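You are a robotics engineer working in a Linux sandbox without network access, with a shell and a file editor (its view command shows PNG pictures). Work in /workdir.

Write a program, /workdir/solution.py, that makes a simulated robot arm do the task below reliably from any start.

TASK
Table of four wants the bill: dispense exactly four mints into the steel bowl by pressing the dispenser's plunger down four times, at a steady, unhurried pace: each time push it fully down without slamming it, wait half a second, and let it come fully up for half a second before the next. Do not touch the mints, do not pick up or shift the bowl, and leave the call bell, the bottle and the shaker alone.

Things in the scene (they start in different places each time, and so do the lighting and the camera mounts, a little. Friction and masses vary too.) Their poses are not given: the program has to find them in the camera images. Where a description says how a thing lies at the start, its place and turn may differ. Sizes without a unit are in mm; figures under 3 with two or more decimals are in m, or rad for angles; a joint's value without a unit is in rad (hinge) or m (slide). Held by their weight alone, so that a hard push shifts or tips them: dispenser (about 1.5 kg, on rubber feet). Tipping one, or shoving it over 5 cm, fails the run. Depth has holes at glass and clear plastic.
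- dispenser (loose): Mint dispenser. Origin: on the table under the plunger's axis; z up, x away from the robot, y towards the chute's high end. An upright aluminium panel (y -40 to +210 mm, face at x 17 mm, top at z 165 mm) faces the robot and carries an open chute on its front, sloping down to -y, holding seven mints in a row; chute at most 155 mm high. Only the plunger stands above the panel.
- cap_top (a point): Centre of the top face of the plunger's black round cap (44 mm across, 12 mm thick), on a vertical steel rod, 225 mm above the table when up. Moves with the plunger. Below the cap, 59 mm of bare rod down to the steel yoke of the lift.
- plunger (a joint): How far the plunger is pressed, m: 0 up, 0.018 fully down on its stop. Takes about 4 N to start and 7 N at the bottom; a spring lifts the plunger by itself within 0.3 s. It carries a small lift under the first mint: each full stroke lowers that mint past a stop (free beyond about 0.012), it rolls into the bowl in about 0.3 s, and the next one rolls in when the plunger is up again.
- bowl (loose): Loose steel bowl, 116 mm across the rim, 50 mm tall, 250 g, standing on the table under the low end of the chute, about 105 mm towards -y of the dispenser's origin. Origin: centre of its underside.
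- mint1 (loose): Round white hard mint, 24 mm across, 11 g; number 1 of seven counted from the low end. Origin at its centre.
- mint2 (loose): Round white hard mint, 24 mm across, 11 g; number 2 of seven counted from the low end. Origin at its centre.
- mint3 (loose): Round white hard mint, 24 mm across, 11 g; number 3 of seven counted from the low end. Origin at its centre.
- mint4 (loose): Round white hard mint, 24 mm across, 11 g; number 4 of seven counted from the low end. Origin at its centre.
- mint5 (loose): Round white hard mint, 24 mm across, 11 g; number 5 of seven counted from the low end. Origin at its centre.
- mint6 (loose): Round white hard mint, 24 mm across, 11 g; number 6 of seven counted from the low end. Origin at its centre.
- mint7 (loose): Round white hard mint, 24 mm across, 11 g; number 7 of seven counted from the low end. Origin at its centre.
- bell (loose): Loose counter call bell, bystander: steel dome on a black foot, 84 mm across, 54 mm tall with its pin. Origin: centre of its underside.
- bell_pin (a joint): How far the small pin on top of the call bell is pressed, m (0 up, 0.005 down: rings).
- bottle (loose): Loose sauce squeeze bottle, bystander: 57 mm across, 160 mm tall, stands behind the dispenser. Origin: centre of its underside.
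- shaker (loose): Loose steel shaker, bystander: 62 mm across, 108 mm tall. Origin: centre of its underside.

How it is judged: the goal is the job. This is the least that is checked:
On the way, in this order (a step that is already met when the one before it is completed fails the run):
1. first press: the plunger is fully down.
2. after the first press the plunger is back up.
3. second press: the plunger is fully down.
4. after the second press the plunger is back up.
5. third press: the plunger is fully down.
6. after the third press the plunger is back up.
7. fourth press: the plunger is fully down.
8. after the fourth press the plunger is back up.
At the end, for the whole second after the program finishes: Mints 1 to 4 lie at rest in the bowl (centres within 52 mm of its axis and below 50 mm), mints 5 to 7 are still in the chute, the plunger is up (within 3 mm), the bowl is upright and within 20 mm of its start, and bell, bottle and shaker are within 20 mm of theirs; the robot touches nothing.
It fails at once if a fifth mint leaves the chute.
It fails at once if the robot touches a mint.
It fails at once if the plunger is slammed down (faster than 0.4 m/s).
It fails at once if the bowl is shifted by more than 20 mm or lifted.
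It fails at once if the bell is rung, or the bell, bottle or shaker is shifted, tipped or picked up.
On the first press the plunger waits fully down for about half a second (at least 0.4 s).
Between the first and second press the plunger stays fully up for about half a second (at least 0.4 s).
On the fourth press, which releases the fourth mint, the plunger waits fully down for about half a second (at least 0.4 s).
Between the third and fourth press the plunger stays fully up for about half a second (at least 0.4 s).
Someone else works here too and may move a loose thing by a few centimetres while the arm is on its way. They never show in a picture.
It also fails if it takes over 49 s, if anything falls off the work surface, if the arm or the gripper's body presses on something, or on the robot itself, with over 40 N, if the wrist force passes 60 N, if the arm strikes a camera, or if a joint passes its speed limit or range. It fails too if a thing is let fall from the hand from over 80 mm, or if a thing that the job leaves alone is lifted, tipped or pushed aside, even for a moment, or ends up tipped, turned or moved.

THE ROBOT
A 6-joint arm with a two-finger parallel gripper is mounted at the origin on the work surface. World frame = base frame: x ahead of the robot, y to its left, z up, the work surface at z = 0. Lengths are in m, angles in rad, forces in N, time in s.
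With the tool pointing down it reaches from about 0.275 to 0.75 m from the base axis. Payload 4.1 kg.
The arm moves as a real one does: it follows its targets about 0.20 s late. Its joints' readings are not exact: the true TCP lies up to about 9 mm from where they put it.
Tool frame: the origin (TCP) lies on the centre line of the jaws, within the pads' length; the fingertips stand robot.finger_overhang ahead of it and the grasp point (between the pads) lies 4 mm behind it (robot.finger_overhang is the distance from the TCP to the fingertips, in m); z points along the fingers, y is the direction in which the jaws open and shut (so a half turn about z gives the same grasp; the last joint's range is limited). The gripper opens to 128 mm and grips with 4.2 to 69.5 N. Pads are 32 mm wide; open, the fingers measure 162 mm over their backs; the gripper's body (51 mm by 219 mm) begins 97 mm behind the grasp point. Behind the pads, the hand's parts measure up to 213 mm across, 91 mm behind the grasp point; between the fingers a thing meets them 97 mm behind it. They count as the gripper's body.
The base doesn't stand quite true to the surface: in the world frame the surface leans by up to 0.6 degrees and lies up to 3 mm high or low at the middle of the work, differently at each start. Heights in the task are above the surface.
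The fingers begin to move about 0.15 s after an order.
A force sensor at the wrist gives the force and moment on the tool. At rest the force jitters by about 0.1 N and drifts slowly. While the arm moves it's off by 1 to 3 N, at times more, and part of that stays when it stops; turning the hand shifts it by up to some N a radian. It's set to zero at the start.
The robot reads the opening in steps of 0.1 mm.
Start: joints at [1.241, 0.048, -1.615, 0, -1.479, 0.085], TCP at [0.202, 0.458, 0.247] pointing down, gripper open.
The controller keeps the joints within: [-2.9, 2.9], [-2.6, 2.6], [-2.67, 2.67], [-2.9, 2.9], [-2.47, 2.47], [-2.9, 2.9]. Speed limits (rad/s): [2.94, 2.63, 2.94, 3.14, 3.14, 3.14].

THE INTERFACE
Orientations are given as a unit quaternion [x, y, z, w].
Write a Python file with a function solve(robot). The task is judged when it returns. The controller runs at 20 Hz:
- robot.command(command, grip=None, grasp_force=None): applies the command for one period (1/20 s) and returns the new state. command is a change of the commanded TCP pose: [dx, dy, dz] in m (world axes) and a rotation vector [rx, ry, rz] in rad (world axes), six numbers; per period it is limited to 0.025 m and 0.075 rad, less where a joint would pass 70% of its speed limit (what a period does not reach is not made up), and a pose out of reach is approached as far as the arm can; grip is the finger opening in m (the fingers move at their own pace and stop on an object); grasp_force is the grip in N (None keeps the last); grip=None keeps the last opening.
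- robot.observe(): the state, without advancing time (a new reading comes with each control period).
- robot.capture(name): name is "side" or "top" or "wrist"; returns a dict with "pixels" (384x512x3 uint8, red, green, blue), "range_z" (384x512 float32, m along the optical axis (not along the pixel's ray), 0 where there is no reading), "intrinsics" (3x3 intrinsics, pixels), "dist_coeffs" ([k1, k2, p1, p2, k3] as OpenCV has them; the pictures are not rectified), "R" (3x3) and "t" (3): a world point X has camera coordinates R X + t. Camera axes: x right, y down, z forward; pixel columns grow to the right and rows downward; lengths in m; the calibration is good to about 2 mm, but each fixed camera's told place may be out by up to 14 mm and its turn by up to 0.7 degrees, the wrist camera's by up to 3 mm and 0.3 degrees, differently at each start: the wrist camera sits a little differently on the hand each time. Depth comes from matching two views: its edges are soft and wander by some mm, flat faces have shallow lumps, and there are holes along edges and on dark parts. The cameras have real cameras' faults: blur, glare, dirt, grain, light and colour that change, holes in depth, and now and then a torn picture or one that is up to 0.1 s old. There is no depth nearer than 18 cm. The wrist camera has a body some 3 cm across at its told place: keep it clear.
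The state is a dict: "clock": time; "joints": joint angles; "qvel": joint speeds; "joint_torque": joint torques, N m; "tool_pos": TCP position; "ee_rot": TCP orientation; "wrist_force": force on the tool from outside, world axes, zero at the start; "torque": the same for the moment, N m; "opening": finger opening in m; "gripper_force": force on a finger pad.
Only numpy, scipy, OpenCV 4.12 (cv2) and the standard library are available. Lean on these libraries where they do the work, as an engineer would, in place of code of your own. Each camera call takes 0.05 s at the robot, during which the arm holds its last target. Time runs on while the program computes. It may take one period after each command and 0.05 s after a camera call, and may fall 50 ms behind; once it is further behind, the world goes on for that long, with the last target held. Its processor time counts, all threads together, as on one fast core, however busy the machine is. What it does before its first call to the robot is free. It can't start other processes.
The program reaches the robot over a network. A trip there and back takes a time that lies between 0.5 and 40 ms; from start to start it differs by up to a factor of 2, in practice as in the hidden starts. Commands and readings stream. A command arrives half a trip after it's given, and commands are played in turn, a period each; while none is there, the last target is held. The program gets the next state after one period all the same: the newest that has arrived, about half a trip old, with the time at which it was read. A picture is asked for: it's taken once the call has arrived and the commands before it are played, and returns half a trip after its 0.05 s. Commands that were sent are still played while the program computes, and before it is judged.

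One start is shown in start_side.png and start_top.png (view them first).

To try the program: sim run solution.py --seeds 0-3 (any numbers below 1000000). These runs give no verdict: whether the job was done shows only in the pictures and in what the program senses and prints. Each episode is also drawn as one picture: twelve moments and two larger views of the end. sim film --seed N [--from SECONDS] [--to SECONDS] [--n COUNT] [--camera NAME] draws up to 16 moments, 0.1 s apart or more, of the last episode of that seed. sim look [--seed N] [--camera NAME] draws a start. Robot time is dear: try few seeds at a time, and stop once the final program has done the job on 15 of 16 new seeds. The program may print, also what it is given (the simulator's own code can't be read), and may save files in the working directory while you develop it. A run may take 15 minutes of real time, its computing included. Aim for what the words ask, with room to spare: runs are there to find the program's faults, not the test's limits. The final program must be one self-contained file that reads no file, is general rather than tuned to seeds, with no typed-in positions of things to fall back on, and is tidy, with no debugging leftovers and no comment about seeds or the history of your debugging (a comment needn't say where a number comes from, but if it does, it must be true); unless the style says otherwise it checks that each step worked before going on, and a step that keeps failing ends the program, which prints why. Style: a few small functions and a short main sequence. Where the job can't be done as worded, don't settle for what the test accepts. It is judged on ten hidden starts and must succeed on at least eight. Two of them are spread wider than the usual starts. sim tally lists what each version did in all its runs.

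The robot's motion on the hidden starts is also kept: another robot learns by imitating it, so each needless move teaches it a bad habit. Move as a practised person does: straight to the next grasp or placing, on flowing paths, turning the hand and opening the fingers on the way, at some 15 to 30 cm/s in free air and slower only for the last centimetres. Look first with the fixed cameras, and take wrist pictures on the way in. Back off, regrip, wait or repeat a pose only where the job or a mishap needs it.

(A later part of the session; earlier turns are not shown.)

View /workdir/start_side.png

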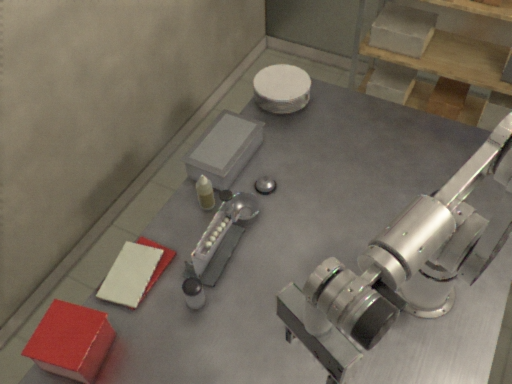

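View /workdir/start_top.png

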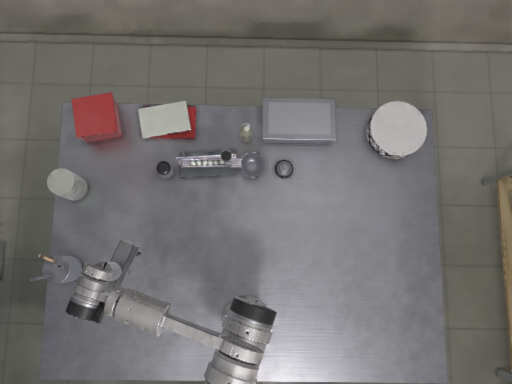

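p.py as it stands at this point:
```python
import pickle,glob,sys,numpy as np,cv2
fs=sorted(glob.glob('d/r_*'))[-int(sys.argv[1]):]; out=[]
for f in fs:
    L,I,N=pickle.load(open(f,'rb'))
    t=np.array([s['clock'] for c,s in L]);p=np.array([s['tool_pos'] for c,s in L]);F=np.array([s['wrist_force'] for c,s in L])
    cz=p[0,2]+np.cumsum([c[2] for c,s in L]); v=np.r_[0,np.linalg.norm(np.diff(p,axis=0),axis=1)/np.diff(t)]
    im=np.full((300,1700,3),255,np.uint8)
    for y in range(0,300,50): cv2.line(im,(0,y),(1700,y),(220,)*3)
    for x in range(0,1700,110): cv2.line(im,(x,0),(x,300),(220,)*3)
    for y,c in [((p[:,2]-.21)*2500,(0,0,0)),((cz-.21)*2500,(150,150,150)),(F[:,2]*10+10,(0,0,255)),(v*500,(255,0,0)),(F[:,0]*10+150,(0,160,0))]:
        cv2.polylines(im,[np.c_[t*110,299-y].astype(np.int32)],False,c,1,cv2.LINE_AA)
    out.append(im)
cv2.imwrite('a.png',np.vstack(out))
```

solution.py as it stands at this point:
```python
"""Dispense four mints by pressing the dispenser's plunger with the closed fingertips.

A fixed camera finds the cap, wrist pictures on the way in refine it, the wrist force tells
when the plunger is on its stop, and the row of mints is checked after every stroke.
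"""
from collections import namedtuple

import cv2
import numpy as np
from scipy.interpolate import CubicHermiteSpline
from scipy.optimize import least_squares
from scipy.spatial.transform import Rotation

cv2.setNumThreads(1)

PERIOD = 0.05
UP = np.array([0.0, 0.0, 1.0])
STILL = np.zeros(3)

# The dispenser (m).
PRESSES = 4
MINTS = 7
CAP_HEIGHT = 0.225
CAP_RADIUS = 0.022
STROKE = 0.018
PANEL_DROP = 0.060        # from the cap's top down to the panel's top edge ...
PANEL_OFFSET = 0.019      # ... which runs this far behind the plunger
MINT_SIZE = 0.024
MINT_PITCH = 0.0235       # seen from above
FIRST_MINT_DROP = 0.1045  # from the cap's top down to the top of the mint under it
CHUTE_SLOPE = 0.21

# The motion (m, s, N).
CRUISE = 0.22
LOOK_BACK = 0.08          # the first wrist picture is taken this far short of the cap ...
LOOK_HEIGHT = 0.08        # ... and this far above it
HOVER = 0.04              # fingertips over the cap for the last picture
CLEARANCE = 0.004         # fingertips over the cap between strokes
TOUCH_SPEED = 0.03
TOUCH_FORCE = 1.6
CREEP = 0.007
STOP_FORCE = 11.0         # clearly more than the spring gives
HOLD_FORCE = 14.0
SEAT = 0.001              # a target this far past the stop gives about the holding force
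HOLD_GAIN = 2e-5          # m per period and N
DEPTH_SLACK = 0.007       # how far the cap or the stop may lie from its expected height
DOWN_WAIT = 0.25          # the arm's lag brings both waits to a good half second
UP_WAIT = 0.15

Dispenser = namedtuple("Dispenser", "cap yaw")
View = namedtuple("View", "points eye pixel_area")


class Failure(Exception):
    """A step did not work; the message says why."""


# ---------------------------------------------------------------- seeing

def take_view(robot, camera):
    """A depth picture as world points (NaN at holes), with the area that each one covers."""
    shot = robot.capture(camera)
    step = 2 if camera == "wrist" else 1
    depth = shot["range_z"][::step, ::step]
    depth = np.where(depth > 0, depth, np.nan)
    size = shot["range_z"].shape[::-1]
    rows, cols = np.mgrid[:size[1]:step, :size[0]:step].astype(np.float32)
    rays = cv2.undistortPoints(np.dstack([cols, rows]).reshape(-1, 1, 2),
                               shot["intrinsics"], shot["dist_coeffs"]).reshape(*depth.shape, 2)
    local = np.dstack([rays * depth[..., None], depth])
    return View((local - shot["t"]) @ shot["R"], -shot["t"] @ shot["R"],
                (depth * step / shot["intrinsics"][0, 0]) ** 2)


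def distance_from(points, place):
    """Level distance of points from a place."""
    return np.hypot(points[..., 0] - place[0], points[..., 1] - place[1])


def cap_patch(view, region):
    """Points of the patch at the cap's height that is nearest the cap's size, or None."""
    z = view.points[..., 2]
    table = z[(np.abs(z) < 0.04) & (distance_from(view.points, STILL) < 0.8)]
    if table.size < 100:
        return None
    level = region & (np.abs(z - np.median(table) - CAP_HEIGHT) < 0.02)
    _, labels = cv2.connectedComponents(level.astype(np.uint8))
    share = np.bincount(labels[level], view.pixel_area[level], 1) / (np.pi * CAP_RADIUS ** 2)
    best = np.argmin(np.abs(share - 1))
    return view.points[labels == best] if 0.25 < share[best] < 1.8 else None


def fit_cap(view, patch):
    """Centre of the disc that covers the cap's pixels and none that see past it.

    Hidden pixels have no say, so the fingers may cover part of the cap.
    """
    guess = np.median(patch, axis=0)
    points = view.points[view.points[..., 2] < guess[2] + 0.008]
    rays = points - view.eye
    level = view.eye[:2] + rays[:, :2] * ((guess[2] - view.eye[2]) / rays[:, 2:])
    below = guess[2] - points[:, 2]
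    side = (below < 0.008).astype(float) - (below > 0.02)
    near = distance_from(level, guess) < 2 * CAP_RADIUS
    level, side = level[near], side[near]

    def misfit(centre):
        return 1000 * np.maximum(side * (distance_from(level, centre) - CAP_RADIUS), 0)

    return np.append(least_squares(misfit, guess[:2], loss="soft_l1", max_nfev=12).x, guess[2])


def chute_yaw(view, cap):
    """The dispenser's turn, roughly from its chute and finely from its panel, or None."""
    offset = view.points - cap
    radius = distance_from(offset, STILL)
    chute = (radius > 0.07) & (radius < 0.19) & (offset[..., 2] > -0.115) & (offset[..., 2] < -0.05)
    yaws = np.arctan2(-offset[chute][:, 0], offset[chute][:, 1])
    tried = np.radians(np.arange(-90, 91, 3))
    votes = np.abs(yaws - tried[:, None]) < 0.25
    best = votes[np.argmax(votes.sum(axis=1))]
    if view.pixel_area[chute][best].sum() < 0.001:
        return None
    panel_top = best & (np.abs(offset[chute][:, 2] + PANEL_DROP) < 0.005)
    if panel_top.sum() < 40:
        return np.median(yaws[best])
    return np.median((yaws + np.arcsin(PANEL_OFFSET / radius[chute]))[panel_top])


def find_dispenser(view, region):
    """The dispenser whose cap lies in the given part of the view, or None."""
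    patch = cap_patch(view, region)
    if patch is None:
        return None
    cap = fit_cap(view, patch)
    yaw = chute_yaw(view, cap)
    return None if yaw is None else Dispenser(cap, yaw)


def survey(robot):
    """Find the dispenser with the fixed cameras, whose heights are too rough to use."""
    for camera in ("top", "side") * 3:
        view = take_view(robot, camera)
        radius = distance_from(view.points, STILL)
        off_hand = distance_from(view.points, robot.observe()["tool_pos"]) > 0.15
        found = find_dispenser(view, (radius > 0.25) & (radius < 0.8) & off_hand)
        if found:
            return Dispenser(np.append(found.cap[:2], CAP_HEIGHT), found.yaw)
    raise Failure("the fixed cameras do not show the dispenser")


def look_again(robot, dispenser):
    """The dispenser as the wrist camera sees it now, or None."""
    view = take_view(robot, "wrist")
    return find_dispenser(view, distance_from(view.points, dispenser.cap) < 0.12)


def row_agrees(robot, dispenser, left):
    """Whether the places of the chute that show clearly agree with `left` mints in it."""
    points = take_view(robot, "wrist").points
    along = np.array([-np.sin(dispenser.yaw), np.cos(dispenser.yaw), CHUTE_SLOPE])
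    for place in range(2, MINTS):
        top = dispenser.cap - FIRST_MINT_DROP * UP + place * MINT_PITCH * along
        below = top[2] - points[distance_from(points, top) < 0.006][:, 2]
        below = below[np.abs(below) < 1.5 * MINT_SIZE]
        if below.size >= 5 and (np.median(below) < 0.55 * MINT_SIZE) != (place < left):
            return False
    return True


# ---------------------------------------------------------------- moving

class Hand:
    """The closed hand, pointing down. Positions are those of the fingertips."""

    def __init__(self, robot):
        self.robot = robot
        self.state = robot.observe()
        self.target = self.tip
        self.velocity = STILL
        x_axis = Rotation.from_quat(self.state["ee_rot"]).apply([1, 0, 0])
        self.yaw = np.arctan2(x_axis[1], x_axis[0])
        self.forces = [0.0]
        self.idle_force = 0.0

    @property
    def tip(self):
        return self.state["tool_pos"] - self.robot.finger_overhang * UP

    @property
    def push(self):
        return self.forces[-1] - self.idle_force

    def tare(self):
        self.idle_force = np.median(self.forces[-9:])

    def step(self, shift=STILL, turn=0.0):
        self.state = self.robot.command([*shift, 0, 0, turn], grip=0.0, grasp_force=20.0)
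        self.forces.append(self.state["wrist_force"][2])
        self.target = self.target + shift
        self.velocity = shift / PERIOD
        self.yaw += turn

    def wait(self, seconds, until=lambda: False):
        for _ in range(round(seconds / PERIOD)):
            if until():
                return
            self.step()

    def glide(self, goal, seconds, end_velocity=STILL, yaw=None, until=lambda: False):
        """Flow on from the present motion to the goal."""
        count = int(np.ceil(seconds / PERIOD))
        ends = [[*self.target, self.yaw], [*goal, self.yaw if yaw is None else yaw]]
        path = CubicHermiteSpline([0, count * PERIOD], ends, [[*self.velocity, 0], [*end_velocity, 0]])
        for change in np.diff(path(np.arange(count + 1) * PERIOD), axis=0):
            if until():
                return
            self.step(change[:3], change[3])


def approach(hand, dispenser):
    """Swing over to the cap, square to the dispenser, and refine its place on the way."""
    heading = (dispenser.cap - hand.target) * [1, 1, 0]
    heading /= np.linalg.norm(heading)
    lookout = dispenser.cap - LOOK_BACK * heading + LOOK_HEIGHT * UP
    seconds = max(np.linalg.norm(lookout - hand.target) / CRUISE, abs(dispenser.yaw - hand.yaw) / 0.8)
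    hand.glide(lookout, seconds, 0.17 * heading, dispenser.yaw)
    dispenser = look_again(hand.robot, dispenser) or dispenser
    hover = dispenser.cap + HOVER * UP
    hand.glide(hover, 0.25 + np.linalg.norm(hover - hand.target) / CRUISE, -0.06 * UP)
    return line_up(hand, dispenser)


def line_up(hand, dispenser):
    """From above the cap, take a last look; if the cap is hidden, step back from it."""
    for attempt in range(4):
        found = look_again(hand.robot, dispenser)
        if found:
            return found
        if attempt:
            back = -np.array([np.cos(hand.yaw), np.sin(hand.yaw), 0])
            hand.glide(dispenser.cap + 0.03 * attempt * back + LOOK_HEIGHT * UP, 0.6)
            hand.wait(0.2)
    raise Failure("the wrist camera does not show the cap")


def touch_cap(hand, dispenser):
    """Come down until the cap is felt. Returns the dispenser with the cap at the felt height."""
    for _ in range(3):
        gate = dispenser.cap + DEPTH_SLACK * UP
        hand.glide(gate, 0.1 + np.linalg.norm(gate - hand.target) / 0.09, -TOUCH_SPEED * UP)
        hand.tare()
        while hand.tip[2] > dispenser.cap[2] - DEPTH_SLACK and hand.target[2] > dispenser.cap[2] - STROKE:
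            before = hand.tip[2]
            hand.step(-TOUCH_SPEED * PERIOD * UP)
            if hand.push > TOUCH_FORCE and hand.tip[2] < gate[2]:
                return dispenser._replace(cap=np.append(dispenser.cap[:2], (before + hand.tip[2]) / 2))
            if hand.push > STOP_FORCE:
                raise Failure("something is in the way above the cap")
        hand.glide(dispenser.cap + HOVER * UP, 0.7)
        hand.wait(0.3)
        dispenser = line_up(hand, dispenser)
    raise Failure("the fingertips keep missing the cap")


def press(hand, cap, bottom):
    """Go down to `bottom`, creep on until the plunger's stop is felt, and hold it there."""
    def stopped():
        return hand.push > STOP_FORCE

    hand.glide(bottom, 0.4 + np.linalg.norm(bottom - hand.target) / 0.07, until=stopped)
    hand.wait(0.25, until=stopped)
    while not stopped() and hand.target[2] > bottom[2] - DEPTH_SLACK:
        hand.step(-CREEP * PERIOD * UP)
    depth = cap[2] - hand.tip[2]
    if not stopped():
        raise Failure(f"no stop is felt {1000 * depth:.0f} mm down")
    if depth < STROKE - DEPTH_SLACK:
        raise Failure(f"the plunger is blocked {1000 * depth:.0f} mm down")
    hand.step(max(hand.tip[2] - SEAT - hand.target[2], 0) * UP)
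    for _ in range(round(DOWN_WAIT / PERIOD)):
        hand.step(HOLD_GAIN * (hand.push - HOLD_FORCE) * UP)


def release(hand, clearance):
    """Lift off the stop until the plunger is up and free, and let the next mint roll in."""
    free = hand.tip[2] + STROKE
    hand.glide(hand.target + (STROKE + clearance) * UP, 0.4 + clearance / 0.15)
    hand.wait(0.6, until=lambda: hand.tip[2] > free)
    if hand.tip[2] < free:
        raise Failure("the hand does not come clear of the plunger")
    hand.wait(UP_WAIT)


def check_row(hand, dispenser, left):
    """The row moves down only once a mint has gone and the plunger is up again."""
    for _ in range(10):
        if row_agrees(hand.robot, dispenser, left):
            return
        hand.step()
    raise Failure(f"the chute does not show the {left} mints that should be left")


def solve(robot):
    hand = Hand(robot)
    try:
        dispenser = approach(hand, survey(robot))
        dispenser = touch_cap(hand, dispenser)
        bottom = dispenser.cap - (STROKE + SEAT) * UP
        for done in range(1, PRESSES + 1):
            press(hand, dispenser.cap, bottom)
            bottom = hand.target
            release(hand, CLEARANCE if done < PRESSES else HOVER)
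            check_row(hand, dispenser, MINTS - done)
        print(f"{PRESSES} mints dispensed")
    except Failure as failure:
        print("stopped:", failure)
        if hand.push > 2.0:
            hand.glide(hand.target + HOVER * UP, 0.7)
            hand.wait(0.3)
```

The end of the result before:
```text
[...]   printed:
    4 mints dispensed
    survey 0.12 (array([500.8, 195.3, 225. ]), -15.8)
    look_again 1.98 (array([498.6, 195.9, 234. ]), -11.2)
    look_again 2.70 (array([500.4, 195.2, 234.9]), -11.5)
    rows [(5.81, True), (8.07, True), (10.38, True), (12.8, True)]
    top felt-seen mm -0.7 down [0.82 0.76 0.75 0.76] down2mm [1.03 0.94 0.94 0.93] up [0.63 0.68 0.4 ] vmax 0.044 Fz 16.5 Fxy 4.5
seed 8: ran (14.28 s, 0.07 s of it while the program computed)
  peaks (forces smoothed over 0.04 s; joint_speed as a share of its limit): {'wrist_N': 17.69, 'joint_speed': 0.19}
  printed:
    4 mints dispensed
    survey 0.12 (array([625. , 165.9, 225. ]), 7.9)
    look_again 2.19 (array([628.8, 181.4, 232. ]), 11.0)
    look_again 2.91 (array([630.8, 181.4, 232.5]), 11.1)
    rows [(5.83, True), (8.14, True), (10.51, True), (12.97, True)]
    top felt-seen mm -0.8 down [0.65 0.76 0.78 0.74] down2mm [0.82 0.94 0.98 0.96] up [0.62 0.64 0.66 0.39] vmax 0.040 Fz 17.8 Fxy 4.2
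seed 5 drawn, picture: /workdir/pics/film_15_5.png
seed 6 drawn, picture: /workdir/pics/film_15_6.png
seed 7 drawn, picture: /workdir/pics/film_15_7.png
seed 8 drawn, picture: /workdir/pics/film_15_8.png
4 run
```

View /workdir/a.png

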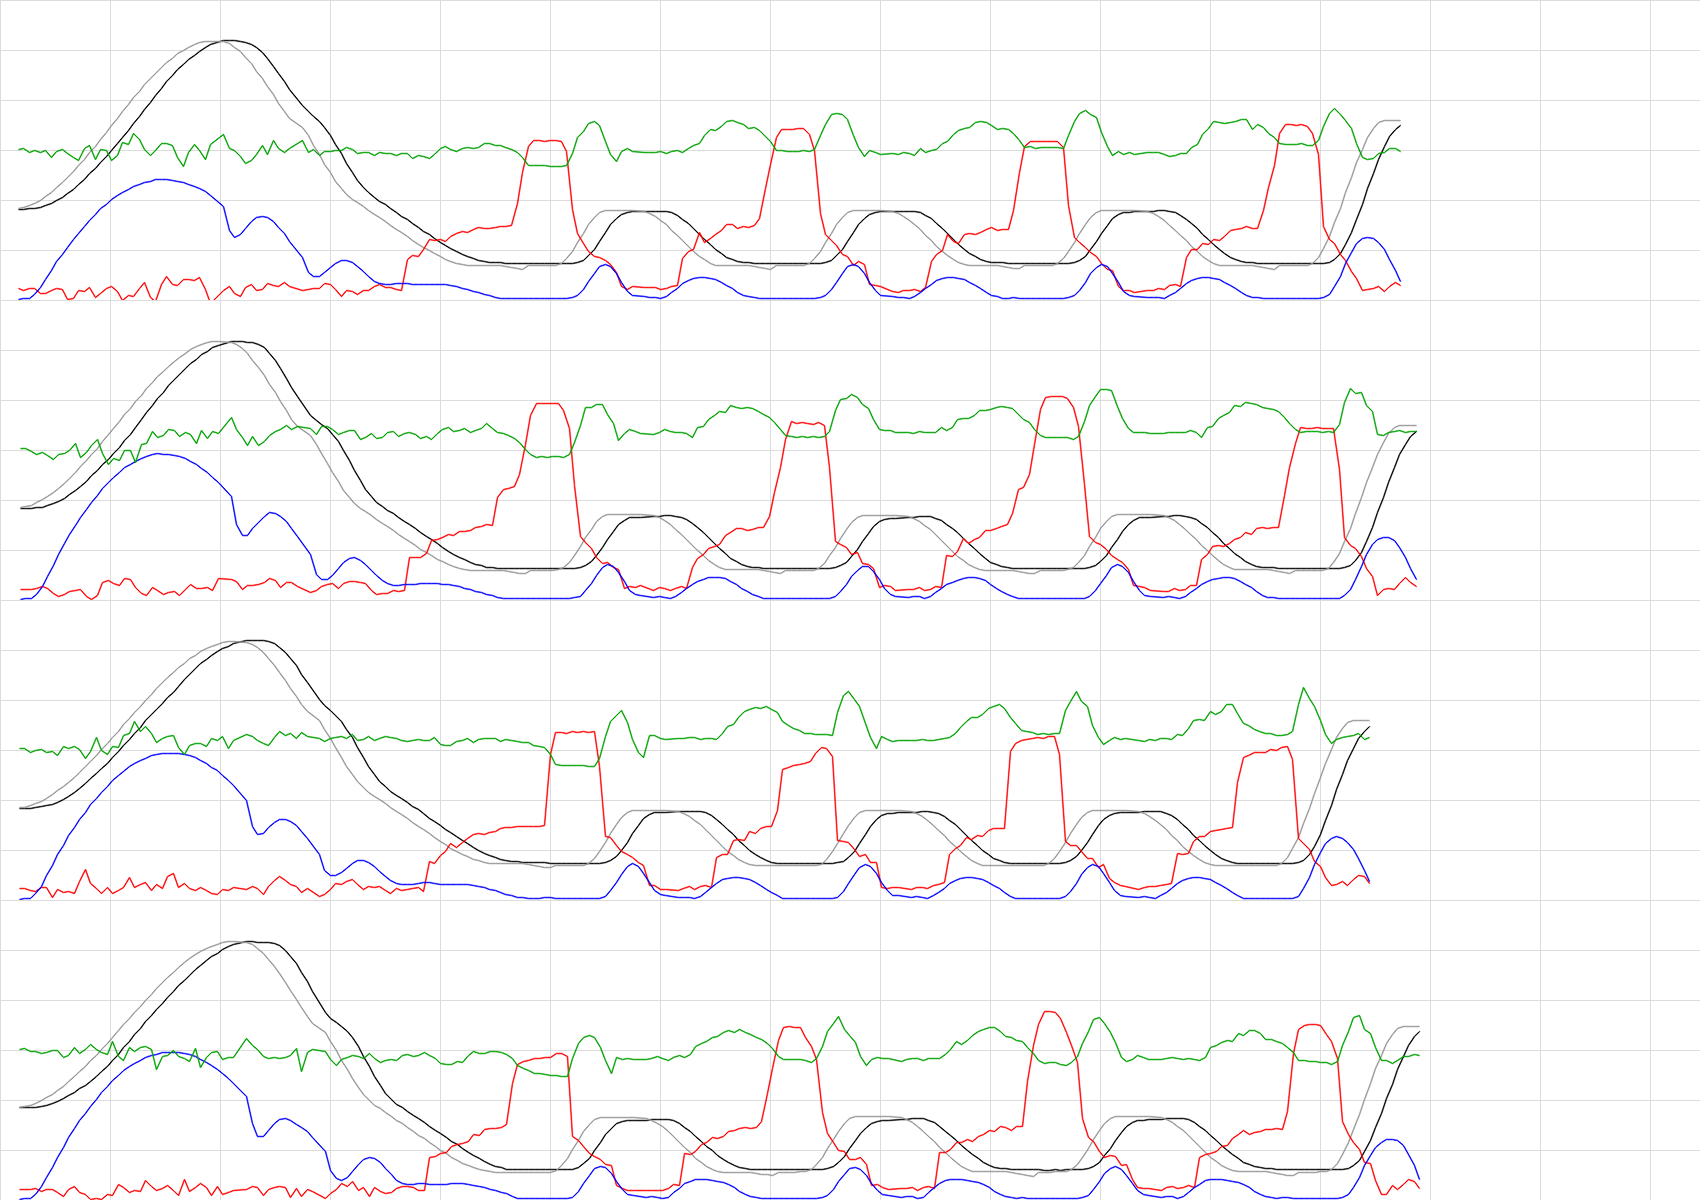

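```bash
cd /workdir; python3 - <<'E'
s=open('solution.py').read()
s=s.replace("SEAT = 0.001 ","SEAT = 0.0015").replace("HOLD_FORCE = 14.0","HOLD_FORCE = 17.0").replace("CLEARANCE = 0.004","CLEARANCE = 0.0035")
s=s.replace("CLEARANCE = 0.0035 ","CLEARANCE = 0.0035")
s=s.replace("DEPTH_SLACK = 0.007       # how far the cap or the stop may lie from its expected height","CAP_SLACK = 0.008         # how far the cap may lie from the height at which it is seen\nSTOP_SLACK = 0.005        # how far the stop may lie from a stroke below the cap")
s=s.replace("cap + DEPTH_SLACK","cap + CAP_SLACK").replace("dispenser.cap[2] - DEPTH_SLACK","dispenser.cap[2] - CAP_SLACK").replace("DEPTH_SLACK","STOP_SLACK")
s=s.replace('''    hand.glide(hand.target + (STROKE + clearance) * UP, 0.4 + clearance / 0.15)
    hand.wait(0.6, until=lambda: hand.tip[2] > free)
    if hand.tip[2] < free:
        raise Failure("the hand does not come clear of the plunger")
    hand.wait(UP_WAIT)
''','''    hand.glide(hand.target + (SEAT + STROKE + clearance) * UP, 0.4 + clearance / 0.15)
    hand.wait(0.6, until=lambda: hand.tip[2] > free)
    hand.wait(UP_WAIT)
    if hand.tip[2] < free:
        raise Failure("the hand does not come clear of the plunger")
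''')
s=s.replace("DOWN_WAIT = 0.25","DOWN_WAIT = 0.30")
open('solution.py','w').write(s)
E
for t in "a 0 0.04,0,0" "b 0 0,-0.04,0" "c 1 -0.05,0,0"; do set -- $t
cat solution.py > inj$1.py; cat >> inj$1.py <<E

_la=look_again; _n=[0]
def look_again(r,d):
    x=_la(r,d); _n[0]+=1
    return x._replace(cap=x.cap+[$3]) if x and _n[0]==$2+1 else x
E
cat hook.py >> inj$1.py; done
sim run inja.py --seeds 9; sim run injb.py --seeds 10; sim run injc.py --seeds 11; python3 p.py 3
```

View /workdir/a.png

```text
seed 9: ran (15.78 s, 0.05 s of it while the program computed)
  peaks (forces smoothed over 0.04 s; joint_speed as a share of its limit): {'wrist_N': 16.1, 'joint_speed': 0.22}
  printed:
    4 mints dispensed
    survey 0.11 (array([571.4, -16.6, 225. ]), 10.4)
    look_again 2.58 (array([598. , -24.5, 231.3]), 10.6)
    look_again 3.39 None
    look_again 3.45 None
    look_again 4.32 (array([561.2, -24.4, 231.6]), 11.5)
    rows [(8.03, True), (10.15, True), (12.26, True), (14.47, True)]
    top felt-seen mm -0.5 down [0.9  0.65 0.65 0.64] down2mm [1.1  0.79 0.79 0.78] up [0.69 0.68 0.39] vmax 0.045 Fz 16.0 Fxy 4.7
seed 9 drawn, picture: /workdir/pics/film_16_9.png
1 run
seed 10: ran (14.47 s, 0.05 s of it while the program computed)
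  peaks (forces smoothed over 0.04 s; joint_speed as a share of its limit): {'wrist_N': 19.52, 'joint_speed': 0.24}
  printed:
    4 mints dispensed
    survey 0.11 (array([510.2, -77.7, 225. ]), -15.0)
    look_again 2.67 (array([ 511.4, -122.1,  231.5]), -14.5)
    look_again 3.59 (array([514.4, -84.9, 232.4]), -14.3)
    rows [(6.71, True), (8.78, True), (10.94, True), (13.16, True)]
    top felt-seen mm 0.6 down [0.7  0.66 0.7  0.65] down2mm [0.88 0.8  0.84 0.78] up [0.68 0.65 0.68 0.39] vmax 0.045 Fz 19.5 Fxy 5.2
seed 10 drawn, picture: /workdir/pics/film_17_10.png
1 run
seed 11: ran (16.37 s, 0.05 s of it while the program computed)
  peaks (forces smoothed over 0.04 s; joint_speed as a share of its limit): {'wrist_N': 18.76, 'joint_speed': 0.22}
  printed:
    4 mints dispensed
    survey 0.06 (array([466.6,  98.5, 225. ]), -20.6)
    look_again 2.08 (array([485. , 100. , 227.3]), -19.4)
    look_again 2.83 (array([437.1,  98.6, 227.9]), -19.7)
    look_again 5.40 (array([486.8,  98.4, 227.8]), -19.6)
    rows [(8.62, True), (10.73, True), (12.85, True), (15.07, True)]
    top felt-seen mm 0.2 down [0.66 0.66 0.66 0.65] down2mm [0.84 0.8  0.8  0.78] up [0.68 0.68 0.68 0.38] vmax 0.045 Fz 19.0 Fxy 4.8
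seed 11 drawn, picture: /workdir/pics/film_18_11.png
1 run
```

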